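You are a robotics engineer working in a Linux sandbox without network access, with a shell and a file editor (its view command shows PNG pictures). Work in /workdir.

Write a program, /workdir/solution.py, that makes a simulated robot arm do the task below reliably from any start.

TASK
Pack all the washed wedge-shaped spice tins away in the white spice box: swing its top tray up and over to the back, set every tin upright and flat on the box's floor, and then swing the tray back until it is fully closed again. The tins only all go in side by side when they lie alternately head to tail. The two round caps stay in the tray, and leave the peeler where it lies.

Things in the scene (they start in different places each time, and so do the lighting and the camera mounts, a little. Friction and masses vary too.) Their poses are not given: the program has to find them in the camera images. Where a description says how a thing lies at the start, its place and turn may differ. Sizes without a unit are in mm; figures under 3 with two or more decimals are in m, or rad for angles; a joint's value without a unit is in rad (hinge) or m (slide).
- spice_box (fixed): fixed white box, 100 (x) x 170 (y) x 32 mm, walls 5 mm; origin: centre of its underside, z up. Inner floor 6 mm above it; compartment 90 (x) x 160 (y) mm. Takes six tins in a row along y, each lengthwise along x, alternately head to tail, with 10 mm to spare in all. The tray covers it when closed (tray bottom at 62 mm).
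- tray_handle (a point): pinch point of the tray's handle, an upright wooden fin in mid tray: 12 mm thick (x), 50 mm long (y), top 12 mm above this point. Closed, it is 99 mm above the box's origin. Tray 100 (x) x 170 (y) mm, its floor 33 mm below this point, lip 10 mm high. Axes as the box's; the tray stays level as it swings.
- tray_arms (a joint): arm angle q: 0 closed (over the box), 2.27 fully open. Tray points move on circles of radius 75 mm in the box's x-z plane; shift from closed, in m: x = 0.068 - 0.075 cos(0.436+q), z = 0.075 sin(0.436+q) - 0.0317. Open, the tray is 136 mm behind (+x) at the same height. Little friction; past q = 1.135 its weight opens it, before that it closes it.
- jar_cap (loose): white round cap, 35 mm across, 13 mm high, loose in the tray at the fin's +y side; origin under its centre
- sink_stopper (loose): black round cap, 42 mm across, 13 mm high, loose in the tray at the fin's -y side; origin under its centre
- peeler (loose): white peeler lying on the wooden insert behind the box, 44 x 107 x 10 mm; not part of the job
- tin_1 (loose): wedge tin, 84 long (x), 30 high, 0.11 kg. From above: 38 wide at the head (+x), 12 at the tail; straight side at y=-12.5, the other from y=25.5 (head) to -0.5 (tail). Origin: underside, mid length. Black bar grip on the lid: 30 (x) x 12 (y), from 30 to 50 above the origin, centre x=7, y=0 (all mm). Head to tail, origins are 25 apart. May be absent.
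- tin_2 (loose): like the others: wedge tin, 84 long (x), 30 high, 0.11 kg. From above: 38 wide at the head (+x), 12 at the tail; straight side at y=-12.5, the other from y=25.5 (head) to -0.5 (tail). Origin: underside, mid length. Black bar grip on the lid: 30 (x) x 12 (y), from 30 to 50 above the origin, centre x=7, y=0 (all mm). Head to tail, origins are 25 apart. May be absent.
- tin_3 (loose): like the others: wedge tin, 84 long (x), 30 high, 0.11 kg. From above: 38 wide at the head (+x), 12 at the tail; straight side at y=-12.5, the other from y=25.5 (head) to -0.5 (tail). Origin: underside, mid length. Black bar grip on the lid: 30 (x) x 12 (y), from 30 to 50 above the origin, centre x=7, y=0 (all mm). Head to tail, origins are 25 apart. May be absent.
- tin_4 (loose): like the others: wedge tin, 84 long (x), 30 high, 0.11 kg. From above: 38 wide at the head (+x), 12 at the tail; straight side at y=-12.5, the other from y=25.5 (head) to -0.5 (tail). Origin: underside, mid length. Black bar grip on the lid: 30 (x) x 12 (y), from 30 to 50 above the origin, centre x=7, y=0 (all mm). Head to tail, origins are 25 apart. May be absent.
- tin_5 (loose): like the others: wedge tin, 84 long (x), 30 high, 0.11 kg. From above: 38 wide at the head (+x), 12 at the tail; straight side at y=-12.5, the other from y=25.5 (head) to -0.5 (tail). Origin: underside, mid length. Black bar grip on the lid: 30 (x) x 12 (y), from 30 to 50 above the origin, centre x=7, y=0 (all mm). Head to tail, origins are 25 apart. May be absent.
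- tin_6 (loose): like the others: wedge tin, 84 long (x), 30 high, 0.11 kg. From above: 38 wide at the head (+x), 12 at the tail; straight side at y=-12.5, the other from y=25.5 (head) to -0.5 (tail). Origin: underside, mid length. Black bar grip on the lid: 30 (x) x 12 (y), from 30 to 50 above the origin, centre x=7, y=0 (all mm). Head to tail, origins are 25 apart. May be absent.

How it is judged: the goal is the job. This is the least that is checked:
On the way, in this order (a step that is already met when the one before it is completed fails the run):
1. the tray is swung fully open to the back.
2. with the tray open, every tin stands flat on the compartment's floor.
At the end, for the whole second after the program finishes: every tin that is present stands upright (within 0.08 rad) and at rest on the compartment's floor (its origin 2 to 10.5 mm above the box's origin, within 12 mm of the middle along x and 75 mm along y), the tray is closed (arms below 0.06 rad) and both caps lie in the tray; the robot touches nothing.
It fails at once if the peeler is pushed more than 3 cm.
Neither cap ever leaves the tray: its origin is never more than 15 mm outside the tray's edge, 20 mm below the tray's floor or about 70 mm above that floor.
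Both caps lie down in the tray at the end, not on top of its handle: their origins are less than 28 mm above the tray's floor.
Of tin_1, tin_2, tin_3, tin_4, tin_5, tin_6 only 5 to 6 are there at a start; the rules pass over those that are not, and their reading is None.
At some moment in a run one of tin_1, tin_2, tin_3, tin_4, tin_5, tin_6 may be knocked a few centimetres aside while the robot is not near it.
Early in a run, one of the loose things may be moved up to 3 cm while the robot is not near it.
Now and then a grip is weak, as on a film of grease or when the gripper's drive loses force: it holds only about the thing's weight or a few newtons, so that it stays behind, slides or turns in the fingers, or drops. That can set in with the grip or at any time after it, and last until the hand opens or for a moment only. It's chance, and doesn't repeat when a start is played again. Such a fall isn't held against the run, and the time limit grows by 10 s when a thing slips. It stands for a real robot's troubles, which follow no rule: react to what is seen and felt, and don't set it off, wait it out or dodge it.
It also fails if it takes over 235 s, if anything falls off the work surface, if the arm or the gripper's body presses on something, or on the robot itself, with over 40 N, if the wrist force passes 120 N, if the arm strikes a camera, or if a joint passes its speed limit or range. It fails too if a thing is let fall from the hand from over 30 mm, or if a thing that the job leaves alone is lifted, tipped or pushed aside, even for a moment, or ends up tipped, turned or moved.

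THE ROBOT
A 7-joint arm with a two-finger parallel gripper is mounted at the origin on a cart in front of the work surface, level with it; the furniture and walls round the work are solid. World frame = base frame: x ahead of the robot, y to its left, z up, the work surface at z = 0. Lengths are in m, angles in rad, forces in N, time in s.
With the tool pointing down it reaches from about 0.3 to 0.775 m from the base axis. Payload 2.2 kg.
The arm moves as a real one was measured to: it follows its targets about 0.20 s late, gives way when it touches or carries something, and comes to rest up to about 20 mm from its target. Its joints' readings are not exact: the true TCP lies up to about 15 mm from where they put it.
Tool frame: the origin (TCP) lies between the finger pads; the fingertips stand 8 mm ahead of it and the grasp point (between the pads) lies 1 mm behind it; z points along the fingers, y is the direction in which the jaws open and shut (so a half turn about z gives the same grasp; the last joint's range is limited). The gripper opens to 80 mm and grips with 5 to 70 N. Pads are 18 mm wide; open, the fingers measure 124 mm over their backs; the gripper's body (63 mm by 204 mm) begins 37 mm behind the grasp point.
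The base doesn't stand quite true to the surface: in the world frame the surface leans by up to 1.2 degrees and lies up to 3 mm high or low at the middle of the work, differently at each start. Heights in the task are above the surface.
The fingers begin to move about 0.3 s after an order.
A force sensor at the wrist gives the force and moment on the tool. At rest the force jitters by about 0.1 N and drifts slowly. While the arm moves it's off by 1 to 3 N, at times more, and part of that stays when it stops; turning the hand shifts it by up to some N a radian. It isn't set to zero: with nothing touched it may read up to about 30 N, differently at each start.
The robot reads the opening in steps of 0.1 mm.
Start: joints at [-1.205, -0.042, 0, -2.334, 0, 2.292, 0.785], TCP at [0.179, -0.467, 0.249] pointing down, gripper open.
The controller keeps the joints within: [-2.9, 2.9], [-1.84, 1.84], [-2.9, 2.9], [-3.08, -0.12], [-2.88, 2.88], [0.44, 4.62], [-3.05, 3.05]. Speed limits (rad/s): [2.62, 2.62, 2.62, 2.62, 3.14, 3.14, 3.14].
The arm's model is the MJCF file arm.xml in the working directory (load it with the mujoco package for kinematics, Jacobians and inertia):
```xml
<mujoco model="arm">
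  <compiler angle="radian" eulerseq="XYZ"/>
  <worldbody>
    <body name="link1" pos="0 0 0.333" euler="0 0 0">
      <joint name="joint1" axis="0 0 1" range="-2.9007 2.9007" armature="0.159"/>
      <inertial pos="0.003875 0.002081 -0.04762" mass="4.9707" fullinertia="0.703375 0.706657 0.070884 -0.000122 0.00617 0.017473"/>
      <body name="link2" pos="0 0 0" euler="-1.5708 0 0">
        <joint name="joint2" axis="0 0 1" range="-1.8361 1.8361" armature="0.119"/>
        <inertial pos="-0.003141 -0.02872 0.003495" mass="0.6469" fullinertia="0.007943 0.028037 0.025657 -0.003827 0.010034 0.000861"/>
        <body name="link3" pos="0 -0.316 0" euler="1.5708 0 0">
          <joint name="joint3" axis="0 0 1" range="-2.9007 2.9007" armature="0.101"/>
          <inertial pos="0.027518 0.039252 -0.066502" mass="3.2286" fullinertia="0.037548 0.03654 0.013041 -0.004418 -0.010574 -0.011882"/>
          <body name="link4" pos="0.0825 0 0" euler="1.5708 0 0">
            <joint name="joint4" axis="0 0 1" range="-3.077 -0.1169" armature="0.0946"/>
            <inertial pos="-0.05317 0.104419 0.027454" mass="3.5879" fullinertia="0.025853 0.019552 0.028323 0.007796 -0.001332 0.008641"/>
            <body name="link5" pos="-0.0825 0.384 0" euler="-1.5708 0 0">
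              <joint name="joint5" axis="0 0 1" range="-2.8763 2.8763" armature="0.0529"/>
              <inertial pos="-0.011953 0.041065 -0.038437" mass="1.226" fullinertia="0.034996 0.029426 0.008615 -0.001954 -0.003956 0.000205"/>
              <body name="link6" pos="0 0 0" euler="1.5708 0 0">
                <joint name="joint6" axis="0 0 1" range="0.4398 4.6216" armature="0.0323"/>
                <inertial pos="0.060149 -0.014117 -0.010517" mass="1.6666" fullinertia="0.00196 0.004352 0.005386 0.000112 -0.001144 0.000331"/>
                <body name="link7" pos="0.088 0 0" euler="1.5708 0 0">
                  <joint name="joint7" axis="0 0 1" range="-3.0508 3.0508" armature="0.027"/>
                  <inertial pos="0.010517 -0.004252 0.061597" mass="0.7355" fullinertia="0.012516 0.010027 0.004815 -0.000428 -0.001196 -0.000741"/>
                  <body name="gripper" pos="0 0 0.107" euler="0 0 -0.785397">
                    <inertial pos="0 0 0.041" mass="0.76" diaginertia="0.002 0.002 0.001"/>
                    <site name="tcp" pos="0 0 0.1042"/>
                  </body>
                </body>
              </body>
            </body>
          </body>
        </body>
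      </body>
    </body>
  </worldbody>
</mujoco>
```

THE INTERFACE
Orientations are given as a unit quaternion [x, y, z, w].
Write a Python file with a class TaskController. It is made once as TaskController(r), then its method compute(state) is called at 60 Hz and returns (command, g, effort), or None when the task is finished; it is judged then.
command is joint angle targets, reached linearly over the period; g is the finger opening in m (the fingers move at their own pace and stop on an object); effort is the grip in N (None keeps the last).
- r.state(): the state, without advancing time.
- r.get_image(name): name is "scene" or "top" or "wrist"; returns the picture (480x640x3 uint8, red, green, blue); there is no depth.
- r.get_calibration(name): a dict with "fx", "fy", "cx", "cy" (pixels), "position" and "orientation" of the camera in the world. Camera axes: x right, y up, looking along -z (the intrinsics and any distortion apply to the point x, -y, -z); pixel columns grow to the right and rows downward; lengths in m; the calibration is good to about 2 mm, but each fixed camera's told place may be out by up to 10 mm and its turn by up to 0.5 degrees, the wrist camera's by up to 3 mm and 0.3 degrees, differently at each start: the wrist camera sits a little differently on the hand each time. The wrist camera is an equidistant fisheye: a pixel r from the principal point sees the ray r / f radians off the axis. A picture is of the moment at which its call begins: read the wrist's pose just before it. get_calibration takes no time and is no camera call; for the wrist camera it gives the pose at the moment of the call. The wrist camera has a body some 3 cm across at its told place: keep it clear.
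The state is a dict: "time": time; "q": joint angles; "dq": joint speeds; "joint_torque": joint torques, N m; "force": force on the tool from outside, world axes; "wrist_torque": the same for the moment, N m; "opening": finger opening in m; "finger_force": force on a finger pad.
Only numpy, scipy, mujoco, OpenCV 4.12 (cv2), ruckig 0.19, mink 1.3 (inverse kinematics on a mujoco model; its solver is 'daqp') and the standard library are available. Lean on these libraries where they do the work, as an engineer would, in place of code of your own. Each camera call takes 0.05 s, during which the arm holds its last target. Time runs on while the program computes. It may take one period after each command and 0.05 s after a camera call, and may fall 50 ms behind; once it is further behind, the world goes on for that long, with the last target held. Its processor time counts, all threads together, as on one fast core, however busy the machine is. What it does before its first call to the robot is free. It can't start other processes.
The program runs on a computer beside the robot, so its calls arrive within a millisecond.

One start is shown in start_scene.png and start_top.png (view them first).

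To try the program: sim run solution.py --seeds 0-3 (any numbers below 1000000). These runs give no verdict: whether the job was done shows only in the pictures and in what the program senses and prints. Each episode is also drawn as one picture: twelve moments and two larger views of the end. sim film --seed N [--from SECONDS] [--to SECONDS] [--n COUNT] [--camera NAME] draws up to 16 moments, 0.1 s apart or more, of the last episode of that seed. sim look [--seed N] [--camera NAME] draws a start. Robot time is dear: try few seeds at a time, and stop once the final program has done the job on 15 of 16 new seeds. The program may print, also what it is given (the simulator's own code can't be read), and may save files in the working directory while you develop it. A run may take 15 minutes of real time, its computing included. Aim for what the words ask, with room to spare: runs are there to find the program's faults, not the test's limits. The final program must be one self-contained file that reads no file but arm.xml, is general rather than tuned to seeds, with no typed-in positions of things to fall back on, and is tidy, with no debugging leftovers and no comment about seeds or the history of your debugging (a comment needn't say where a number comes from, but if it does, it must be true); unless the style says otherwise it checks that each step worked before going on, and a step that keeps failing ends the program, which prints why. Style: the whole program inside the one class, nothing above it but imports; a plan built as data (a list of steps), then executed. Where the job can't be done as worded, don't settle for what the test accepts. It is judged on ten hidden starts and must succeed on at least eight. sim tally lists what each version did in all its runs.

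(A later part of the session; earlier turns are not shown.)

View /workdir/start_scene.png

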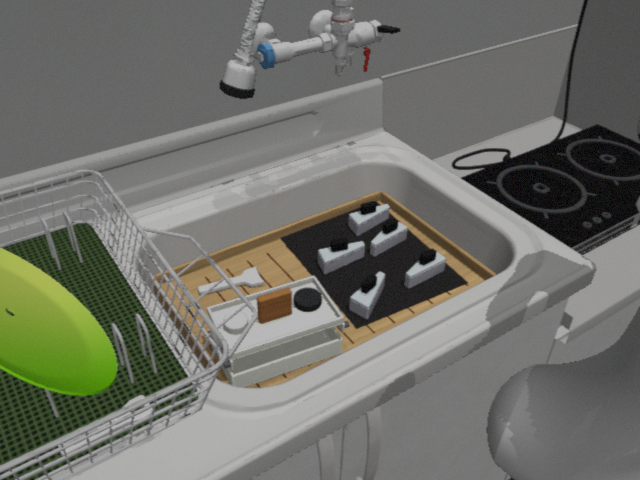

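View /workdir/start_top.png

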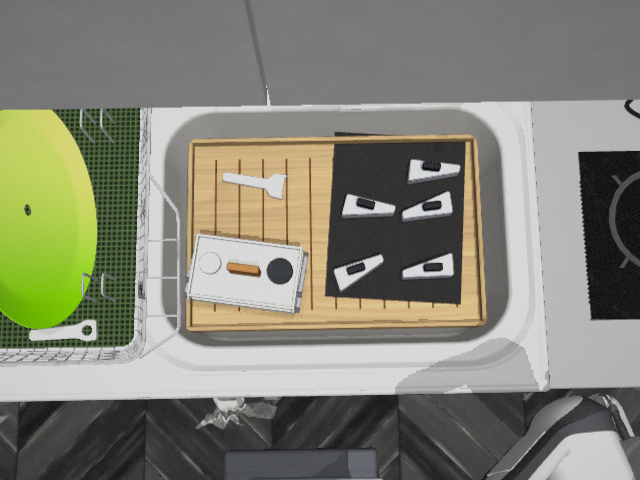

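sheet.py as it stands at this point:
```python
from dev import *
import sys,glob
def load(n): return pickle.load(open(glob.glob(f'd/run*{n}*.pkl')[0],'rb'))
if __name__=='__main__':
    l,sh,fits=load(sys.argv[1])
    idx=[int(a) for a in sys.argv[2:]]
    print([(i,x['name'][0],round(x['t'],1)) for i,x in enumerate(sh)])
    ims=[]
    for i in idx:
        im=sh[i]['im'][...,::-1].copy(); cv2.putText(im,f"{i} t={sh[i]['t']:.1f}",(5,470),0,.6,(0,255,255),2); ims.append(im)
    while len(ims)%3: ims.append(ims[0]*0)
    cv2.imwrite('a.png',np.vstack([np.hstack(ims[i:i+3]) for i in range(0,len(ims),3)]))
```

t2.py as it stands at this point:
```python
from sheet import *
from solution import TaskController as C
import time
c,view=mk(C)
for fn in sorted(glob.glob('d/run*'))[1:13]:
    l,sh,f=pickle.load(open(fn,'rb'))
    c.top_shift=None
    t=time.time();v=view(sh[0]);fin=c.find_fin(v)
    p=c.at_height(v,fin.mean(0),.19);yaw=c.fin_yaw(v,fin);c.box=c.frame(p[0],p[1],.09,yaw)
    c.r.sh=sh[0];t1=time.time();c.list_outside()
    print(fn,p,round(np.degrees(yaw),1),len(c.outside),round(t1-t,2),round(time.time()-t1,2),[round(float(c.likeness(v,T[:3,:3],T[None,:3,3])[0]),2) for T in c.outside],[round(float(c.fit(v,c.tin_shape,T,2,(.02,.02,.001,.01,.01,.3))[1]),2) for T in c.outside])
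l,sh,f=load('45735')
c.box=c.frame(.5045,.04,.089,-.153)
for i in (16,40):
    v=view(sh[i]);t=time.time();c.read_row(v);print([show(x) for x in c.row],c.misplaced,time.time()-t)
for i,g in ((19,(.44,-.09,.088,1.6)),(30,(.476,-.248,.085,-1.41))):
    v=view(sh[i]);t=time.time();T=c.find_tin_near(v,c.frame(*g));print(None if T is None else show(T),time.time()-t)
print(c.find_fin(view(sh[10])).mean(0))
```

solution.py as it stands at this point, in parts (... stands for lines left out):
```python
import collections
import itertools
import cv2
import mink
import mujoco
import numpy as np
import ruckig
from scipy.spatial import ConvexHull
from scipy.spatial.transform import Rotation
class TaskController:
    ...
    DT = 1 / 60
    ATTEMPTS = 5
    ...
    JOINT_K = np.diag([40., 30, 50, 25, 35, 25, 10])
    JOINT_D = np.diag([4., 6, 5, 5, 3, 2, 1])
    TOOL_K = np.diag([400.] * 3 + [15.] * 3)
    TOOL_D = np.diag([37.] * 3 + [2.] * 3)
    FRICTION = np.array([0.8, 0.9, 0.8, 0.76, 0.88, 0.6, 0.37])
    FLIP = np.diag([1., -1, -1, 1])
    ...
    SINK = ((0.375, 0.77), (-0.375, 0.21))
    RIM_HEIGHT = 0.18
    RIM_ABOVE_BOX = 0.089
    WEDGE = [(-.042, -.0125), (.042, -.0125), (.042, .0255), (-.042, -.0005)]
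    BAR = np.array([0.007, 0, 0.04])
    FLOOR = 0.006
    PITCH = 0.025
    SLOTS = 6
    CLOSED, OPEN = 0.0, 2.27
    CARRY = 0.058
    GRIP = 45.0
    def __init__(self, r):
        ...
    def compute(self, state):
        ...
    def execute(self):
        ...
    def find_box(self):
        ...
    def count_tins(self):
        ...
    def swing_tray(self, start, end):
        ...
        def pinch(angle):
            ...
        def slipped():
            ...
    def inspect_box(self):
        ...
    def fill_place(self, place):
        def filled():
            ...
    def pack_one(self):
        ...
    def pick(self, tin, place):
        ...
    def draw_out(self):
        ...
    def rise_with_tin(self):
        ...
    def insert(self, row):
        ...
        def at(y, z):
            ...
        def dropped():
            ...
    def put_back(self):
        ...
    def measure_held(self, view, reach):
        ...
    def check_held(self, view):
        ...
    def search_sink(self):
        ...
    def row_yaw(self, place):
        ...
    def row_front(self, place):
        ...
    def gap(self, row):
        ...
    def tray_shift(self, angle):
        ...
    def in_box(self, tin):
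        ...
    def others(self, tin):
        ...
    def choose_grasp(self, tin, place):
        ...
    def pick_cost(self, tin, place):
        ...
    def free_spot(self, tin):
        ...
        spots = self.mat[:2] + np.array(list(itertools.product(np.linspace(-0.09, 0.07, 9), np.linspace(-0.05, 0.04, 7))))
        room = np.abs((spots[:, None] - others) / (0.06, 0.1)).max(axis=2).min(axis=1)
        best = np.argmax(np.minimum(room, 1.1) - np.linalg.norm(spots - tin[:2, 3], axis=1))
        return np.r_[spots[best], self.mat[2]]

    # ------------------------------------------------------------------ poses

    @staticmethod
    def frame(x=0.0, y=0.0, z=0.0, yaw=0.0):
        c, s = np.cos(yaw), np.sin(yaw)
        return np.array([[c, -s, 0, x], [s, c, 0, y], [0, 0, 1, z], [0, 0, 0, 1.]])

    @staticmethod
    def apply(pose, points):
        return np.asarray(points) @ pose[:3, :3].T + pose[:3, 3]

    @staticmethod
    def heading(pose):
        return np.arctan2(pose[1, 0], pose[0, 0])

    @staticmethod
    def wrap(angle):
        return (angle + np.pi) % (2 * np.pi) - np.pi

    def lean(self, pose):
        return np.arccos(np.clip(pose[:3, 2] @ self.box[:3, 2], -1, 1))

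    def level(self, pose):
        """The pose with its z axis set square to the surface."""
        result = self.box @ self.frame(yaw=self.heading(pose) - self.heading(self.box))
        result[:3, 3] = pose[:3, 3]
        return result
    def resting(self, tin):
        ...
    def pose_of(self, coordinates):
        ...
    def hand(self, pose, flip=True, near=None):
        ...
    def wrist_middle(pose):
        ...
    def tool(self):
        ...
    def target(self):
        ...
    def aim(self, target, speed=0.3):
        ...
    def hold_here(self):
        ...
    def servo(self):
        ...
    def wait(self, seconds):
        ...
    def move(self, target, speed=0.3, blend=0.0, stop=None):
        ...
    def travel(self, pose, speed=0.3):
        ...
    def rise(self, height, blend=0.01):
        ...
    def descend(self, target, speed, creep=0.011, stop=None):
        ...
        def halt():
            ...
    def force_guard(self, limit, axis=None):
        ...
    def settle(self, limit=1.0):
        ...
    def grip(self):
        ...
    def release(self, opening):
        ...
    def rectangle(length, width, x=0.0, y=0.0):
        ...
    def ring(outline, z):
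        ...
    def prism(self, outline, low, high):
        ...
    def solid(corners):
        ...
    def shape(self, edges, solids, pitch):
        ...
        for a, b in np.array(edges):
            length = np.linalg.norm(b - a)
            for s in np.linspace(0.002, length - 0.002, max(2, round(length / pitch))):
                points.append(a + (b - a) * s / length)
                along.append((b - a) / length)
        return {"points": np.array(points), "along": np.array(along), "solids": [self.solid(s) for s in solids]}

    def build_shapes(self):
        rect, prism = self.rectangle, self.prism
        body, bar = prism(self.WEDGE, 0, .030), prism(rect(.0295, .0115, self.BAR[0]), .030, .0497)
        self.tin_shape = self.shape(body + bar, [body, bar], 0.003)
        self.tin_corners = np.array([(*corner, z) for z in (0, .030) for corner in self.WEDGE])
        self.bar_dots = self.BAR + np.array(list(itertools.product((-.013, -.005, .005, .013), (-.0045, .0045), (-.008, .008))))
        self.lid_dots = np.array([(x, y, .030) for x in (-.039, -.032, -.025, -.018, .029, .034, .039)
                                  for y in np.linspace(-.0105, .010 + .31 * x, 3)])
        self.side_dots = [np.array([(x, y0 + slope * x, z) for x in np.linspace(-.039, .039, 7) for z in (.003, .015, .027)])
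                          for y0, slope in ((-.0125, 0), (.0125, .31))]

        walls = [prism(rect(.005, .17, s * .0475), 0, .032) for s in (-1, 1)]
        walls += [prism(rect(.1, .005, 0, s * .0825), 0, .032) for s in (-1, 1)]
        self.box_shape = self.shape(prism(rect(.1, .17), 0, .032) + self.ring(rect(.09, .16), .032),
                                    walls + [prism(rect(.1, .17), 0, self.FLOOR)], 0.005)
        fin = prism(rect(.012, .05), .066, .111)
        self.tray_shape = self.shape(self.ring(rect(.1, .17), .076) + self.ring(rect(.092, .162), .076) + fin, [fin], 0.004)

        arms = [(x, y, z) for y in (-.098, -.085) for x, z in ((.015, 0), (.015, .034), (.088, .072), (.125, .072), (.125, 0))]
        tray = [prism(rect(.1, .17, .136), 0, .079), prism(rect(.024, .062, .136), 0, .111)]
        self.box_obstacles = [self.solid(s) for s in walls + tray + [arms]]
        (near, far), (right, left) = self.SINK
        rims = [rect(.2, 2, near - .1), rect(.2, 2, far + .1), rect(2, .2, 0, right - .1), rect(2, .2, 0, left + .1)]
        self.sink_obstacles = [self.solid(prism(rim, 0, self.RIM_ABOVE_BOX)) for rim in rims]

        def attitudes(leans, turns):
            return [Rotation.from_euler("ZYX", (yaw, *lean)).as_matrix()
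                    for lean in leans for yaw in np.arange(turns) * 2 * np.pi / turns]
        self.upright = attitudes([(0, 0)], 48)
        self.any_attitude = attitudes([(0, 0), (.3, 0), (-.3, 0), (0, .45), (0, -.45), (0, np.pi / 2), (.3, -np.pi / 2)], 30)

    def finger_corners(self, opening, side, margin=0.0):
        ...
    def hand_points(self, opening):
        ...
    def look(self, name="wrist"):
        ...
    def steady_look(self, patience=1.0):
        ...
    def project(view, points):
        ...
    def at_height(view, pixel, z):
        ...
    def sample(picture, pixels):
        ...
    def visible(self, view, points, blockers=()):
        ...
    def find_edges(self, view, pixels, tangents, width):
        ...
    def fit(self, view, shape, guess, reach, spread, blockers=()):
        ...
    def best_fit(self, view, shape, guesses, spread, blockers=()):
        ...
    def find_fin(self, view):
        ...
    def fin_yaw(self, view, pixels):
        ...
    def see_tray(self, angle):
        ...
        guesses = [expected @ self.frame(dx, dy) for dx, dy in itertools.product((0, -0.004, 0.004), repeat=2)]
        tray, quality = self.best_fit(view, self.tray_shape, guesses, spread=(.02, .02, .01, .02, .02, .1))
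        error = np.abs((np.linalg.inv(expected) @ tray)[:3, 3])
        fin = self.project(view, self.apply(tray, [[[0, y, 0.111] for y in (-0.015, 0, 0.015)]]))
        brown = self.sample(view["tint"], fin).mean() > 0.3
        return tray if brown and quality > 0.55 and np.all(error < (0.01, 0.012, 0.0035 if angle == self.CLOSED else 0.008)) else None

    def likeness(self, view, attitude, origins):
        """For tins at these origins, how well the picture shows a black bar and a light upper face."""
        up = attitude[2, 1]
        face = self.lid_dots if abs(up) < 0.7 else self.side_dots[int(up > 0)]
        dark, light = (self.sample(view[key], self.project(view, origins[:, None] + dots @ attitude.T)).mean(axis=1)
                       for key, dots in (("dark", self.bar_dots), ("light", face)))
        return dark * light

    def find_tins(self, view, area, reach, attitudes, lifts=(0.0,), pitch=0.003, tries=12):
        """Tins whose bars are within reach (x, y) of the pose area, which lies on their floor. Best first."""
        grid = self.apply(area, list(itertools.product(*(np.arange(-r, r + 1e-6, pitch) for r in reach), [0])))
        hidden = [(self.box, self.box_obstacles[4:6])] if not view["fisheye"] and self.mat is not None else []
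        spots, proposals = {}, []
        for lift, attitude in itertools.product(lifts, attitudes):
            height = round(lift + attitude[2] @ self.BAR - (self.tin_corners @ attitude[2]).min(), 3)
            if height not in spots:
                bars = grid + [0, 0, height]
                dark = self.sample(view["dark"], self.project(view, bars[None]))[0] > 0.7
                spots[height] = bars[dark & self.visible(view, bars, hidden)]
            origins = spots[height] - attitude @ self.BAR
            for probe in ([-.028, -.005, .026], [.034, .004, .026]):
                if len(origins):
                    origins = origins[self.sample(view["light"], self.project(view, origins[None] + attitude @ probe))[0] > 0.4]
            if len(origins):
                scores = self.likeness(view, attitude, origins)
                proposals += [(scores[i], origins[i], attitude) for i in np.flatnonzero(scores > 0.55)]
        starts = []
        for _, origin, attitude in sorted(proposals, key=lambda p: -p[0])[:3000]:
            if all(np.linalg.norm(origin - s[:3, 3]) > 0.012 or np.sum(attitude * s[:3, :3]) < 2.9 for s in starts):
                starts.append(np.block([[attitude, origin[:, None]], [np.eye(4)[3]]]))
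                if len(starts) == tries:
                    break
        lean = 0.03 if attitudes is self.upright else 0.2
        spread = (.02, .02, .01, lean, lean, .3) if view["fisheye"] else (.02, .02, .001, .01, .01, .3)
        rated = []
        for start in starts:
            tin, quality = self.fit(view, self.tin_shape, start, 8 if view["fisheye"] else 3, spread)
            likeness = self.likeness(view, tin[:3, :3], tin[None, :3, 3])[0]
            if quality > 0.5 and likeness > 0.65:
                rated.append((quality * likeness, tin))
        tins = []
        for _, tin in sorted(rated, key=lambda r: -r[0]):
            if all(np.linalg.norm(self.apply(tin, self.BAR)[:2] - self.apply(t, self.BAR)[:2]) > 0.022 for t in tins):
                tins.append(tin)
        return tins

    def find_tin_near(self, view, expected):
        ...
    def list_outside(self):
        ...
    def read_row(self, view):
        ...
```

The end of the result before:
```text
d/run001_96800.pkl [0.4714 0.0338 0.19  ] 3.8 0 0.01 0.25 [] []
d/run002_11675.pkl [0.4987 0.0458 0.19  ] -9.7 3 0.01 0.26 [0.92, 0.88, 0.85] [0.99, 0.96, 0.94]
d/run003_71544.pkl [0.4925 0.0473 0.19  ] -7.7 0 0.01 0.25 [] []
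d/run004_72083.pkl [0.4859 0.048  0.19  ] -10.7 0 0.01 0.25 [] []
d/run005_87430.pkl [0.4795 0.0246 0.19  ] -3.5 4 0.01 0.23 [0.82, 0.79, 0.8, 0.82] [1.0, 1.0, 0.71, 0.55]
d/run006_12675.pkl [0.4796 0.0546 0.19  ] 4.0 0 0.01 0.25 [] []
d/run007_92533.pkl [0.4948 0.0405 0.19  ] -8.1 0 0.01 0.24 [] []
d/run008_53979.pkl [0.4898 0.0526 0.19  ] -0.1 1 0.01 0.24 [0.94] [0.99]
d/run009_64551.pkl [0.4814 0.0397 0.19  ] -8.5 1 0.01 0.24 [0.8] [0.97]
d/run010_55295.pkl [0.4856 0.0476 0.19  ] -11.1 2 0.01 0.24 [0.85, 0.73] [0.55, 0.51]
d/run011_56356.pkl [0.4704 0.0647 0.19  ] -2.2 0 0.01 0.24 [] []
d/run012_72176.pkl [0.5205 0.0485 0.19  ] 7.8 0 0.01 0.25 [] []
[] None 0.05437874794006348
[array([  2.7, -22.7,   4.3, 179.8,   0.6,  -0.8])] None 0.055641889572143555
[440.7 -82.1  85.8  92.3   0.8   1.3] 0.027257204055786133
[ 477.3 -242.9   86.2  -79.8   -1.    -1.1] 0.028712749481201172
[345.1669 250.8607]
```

```bash
cd /workdir; cat > t3.py <<'E'
from sheet import *
from solution import TaskController as C
c,view=mk(C)
ims=[]
of=c.fit
for fn in np.array(sorted(glob.glob('d/run*')))[[1,5,10,12]]:
    l,sh,f=pickle.load(open(fn,'rb'))
    v=view(sh[0]);fin=c.find_fin(v)
    p=c.at_height(v,fin.mean(0),.19);yaw=c.fin_yaw(v,fin);c.box=c.frame(p[0],p[1],.09,yaw)
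    G=[]
    c.fit=lambda v,s,g,*a:(G.append((s,g)),of(v,s,g,*a))[1]
    c.list_outside()
    a=draw(c,v,G)[180:760,260:1120]
    b=cv2.resize(np.uint8(np.dstack([v['dark'],v['light'],v['light']])*255),None,fx=2,fy=2)[180:760,260:1120]
    ims.append(np.hstack([a,b]))
cv2.imwrite('a.png',np.vstack(ims))
E
python t3.py
```

View /workdir/a.png

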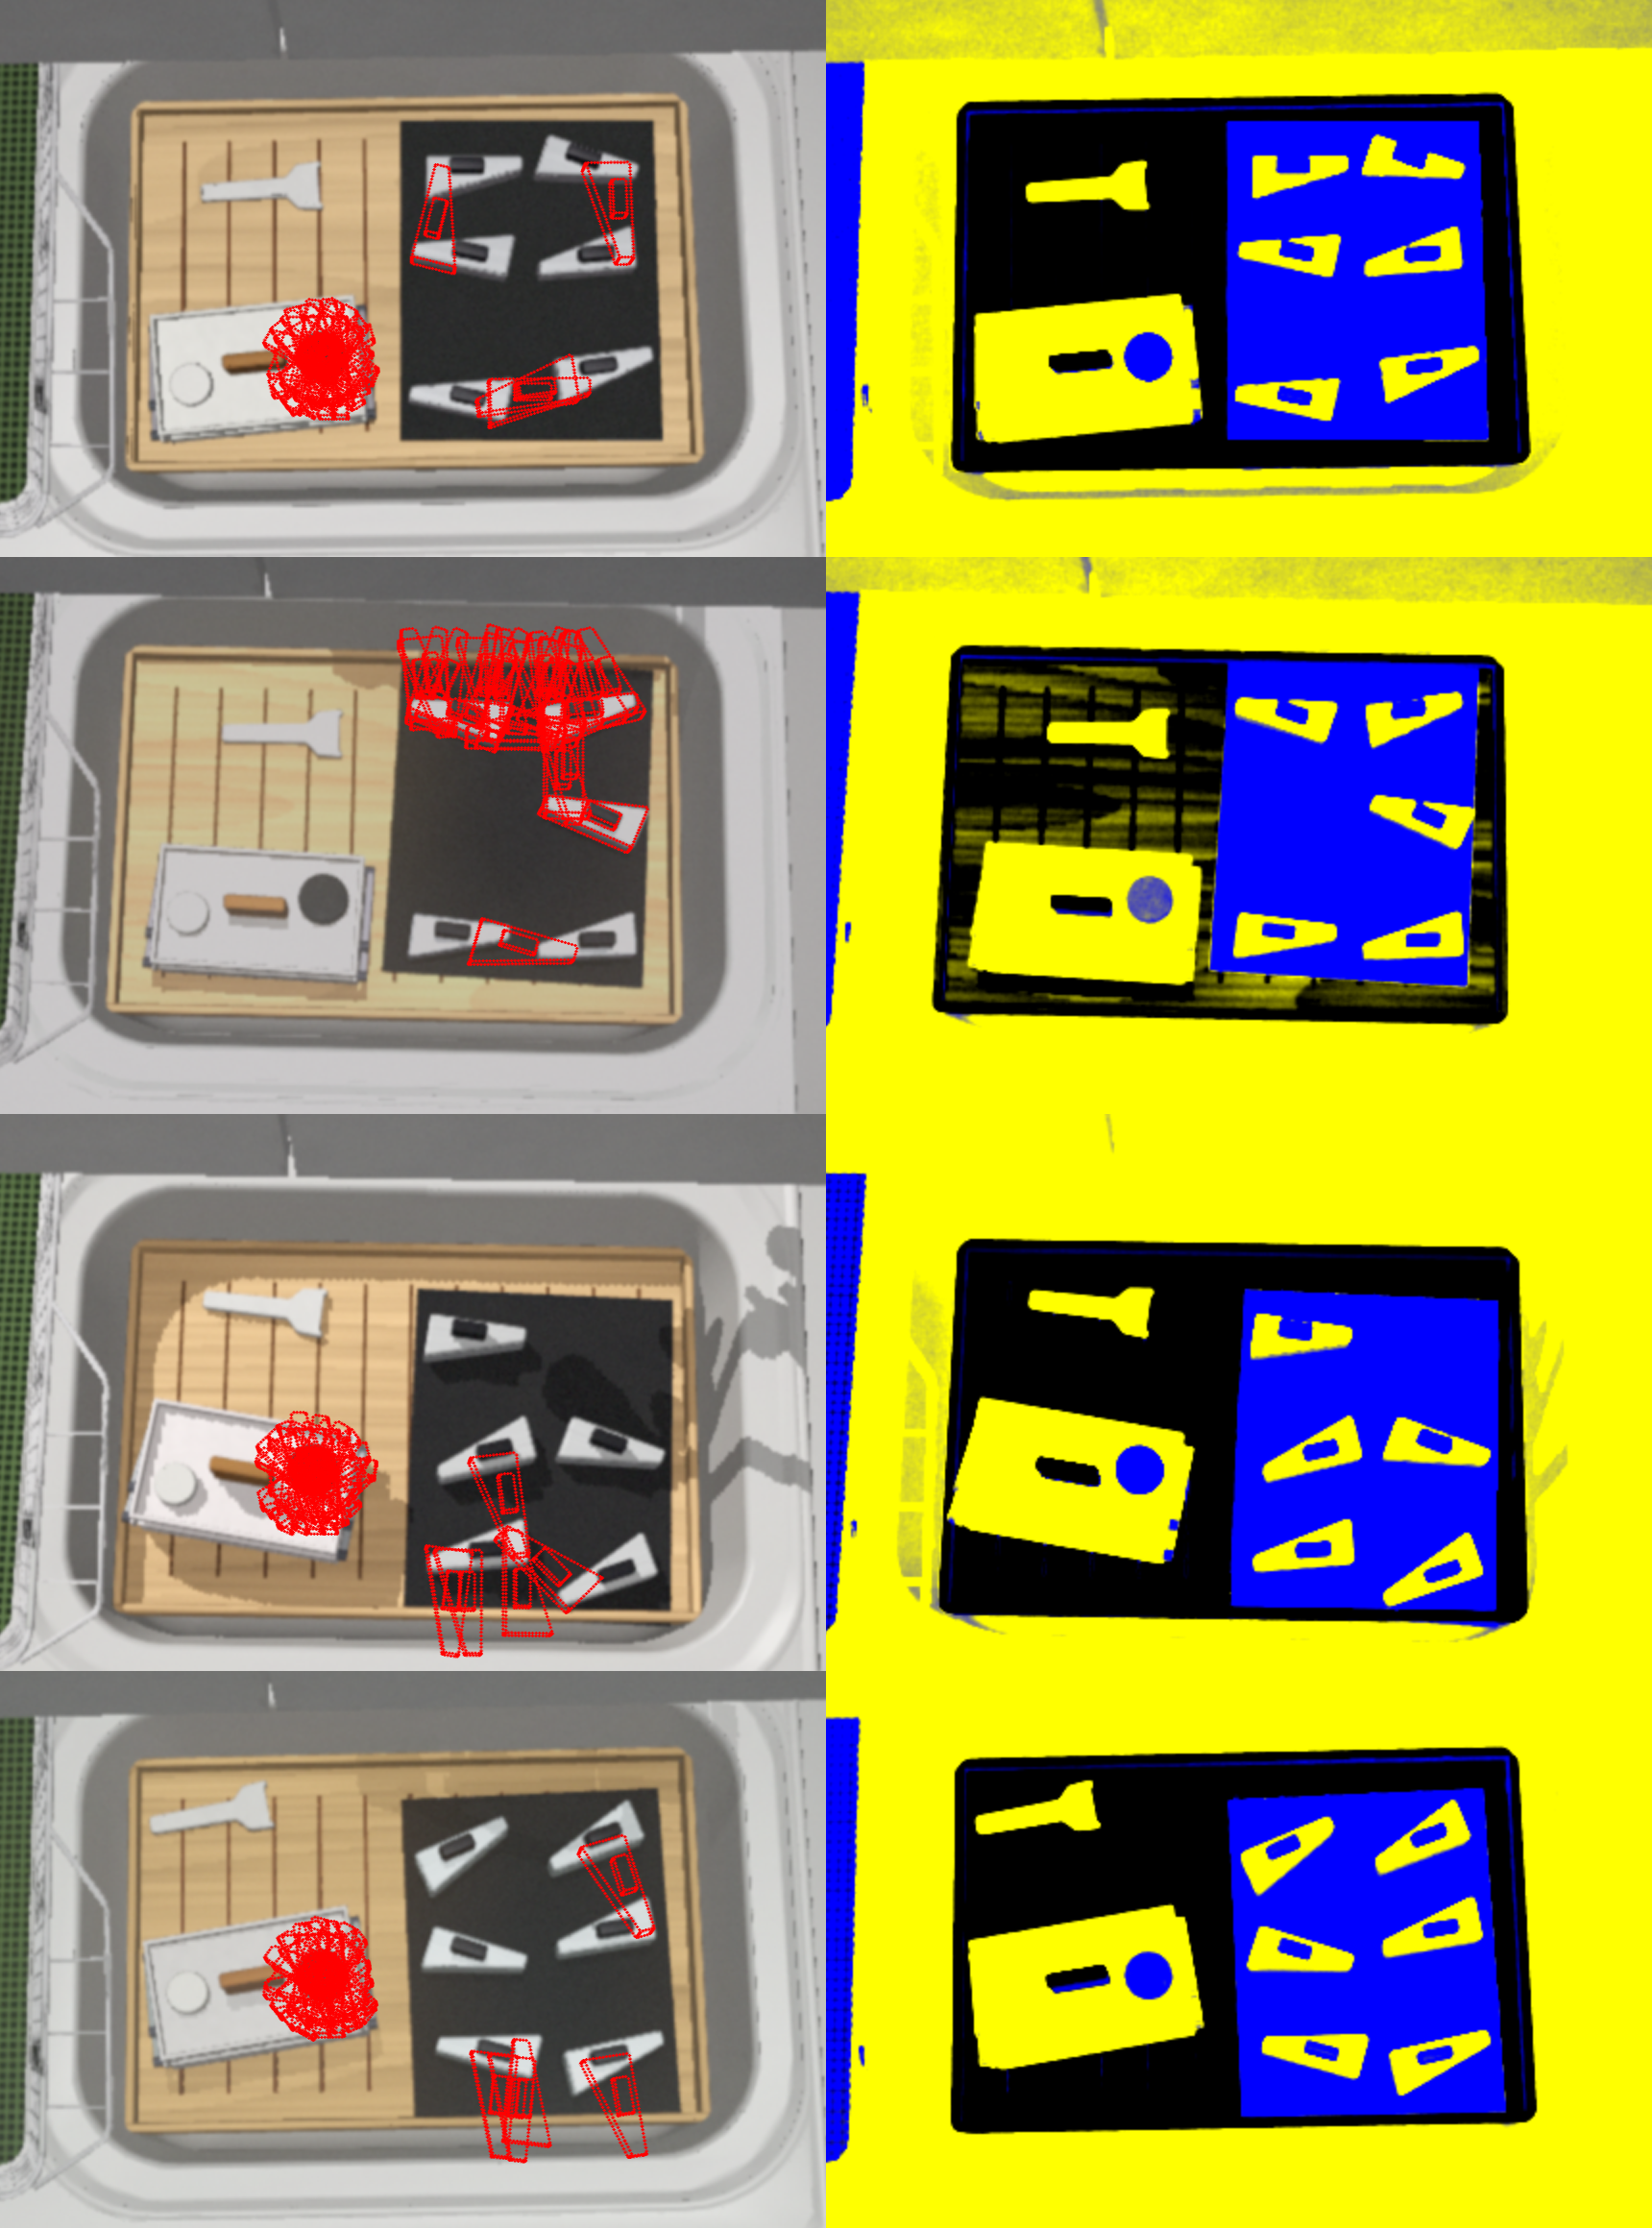

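```bash
cd /workdir; python - <<'E'
s=open('solution.py').read()
def rep(a,b):
    global s
    assert s.count(a)==1,(s.count(a),a); s=s.replace(a,b)
a=s.index("        self.lid_dots = "); b=s.index("        walls = [prism(rect(.005")
s=s[:a]+'''        lid = [(x, y, .030) for x in (-.039, -.032, -.025, -.018, .029, .034, .039) for y in np.linspace(-.0105, .010 + .31 * x, 3)]
        sides = [[(x, y + slope * x, z) for x in np.linspace(-.039, .039, 7) for z in (.003, .015, .027)]
                 for y, slope in ((-.0125, 0), (.0125, .31))]
        self.faces = [self.face(self.tin_corners[corners], dots) for corners, dots in
                      (([4, 5, 6, 7], lid), ([0, 1, 5, 4], sides[0]), ([3, 2, 6, 7], sides[1]))]

'''+s[b:]
rep('''    def build_shapes(self):''','''    @staticmethod
    def face(corners, dots):
        """A face of a tin: dots on it, and pairs of points just inside and just outside its outline."""
        inside, outside = [], []
        for a, b in zip(corners, np.roll(corners, -1, axis=0)):
            length = np.linalg.norm(b - a)
            inward = corners.mean(axis=0) - a
            inward -= (b - a) * (inward @ (b - a)) / length ** 2
            inward *= 0.003 / np.linalg.norm(inward)
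            for point in np.linspace(a, b, 4 + int(length / 0.012))[1:-1]:
                inside.append(point + inward)
                outside.append(point - inward)
        return {"dots": np.array(dots), "inside": np.array(inside), "outside": np.array(outside)}

    def build_shapes(self):''')
a=s.index("    def likeness("); b=s.index("    def find_tins(")
s=s[:a]+'''    def upper_face(self, attitude):
        return self.faces[0 if abs(attitude[2, 1]) < 0.7 else 1 if attitude[2, 1] < 0 else 2]

    def probe(self, view, layer, attitude, origins, points):
        """The picture's values at points of a tin, for each of the tin's possible origins."""
        return self.sample(view[layer], self.project(view, origins[:, None] + np.asarray(points) @ attitude.T))

    def likeness(self, view, attitude, origins):
        """For tins at these origins, how well the picture shows a black bar and a light upper face."""
        return (self.probe(view, "dark", attitude, origins, self.bar_dots).mean(axis=1)
                * self.probe(view, "light", attitude, origins, self.upper_face(attitude)["dots"]).mean(axis=1))

    def contrast(self, view, attitude, origins):
        """For tins at these origins, how clearly the picture changes across the upper face's outline."""
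        inside, outside = (self.probe(view, "image", attitude, origins, self.upper_face(attitude)[k]) for k in ("inside", "outside"))
        step = np.linalg.norm(inside - outside, axis=2)
        return (step / (step + 30)).mean(axis=1)

'''+s[b:]
a=s.index("            for probe in ("); b=s.index("        lean = 0.03 if")
s=s[:a]+'''            for end in ([-.028, -.005, .026], [.034, .004, .026]):
                if len(origins):
                    origins = origins[self.probe(view, "light", attitude, origins, [end])[:, 0] > 0.4]
            if len(origins):
                scores = self.likeness(view, attitude, origins) * (0.1 + self.contrast(view, attitude, origins))
                proposals += [(scores[i], origins[i], attitude) for i in np.flatnonzero(scores > 0.2)]
        starts = []
        for _, origin, attitude in sorted(proposals, key=lambda p: -p[0])[:1500]:
            rivals = [s for s in starts if np.linalg.norm(origin - s[:3, 3]) < 0.02]
            if len(rivals) < rivals_tried and all(np.sum(attitude * s[:3, :3]) < 2.93 for s in rivals):
                starts.append(np.block([[attitude, origin[:, None]], [np.eye(4)[3]]]))
                if len(starts) == tries:
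                    break
'''+s[b:]
rep("        spots, proposals = {}, []\n","        rivals_tried = 2 if attitudes is self.upright else 12\n        spots, proposals = {}, []\n")
open('solution.py','w').write(s)
E
python t2.py
```

```text
d/run001_96800.pkl [0.4714 0.0338 0.19  ] 3.8 7 0.01 0.32 [0.93, 0.85, 0.82, 0.76, 0.72, 0.81, 0.75] [0.97, 0.98, 0.99, 0.83, 0.83, 0.74, 0.52]
d/run002_11675.pkl [0.4987 0.0458 0.19  ] -9.7 6 0.01 0.31 [0.92, 0.88, 0.85, 0.81, 0.78, 0.66] [0.99, 0.96, 0.94, 0.85, 0.83, 0.65]
d/run003_71544.pkl [0.4925 0.0473 0.19  ] -7.7 5 0.01 0.31 [0.81, 0.76, 0.79, 0.76, 0.72] [0.94, 0.81, 0.75, 0.72, 0.63]
d/run004_72083.pkl [0.4859 0.048  0.19  ] -10.7 6 0.01 0.32 [0.76, 0.75, 0.77, 0.79, 0.71, 0.8] [0.98, 0.92, 0.86, 0.76, 0.84, 0.68]
d/run005_87430.pkl [0.4795 0.0246 0.19  ] -3.5 7 0.01 0.29 [0.82, 0.79, 0.7, 0.8, 0.71, 0.82, 0.71] [1.0, 1.0, 0.82, 0.71, 0.67, 0.55, 0.54]
d/run006_12675.pkl [0.4796 0.0546 0.19  ] 4.0 5 0.01 0.29 [0.87, 0.83, 0.78, 0.73, 0.77] [0.98, 1.0, 0.85, 0.75, 0.71]
d/run007_92533.pkl [0.4948 0.0405 0.19  ] -8.1 5 0.01 0.32 [0.91, 0.86, 0.79, 0.76, 0.81] [0.99, 0.95, 0.9, 0.78, 0.75]
d/run008_53979.pkl [0.4898 0.0526 0.19  ] -0.1 5 0.01 0.28 [0.94, 0.81, 0.83, 0.82, 0.84] [0.99, 0.93, 0.9, 0.88, 0.68]
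d/run009_64551.pkl [0.4814 0.0397 0.19  ] -8.5 6 0.01 0.33 [0.8, 0.82, 0.78, 0.75, 0.77, 0.66] [0.97, 0.93, 0.95, 0.85, 0.68, 0.55]
d/run010_55295.pkl [0.4856 0.0476 0.19  ] -11.1 8 0.01 0.34 [0.85, 0.83, 0.81, 0.8, 0.81, 0.87, 0.81, 0.65] [1.0, 0.99, 0.97, 0.82, 0.76, 0.58, 0.51, 0.57]
d/run011_56356.pkl [0.4704 0.0647 0.19  ] -2.2 8 0.01 0.33 [0.88, 0.84, 0.75, 0.77, 0.71, 0.73, 0.72, 0.67] [0.99, 0.99, 0.85, 0.81, 0.8, 0.67, 0.61, 0.5]
d/run012_72176.pkl [0.5205 0.0485 0.19  ] 7.8 6 0.01 0.32 [0.72, 0.73, 0.77, 0.69, 0.73, 0.71] [0.96, 0.85, 0.8, 0.85, 0.73, 0.68]
[] None 0.08883547782897949
[array([  2.7, -22.7,   4.3, 179.8,   0.6,  -0.8])] None 0.07263398170471191
[440.7 -82.1  85.8  92.3   0.8   1.3] 0.049352407455444336
[ 477.3 -242.9   86.2  -79.8   -1.    -1.1] 0.06343412399291992
[345.1669 250.8607]
```

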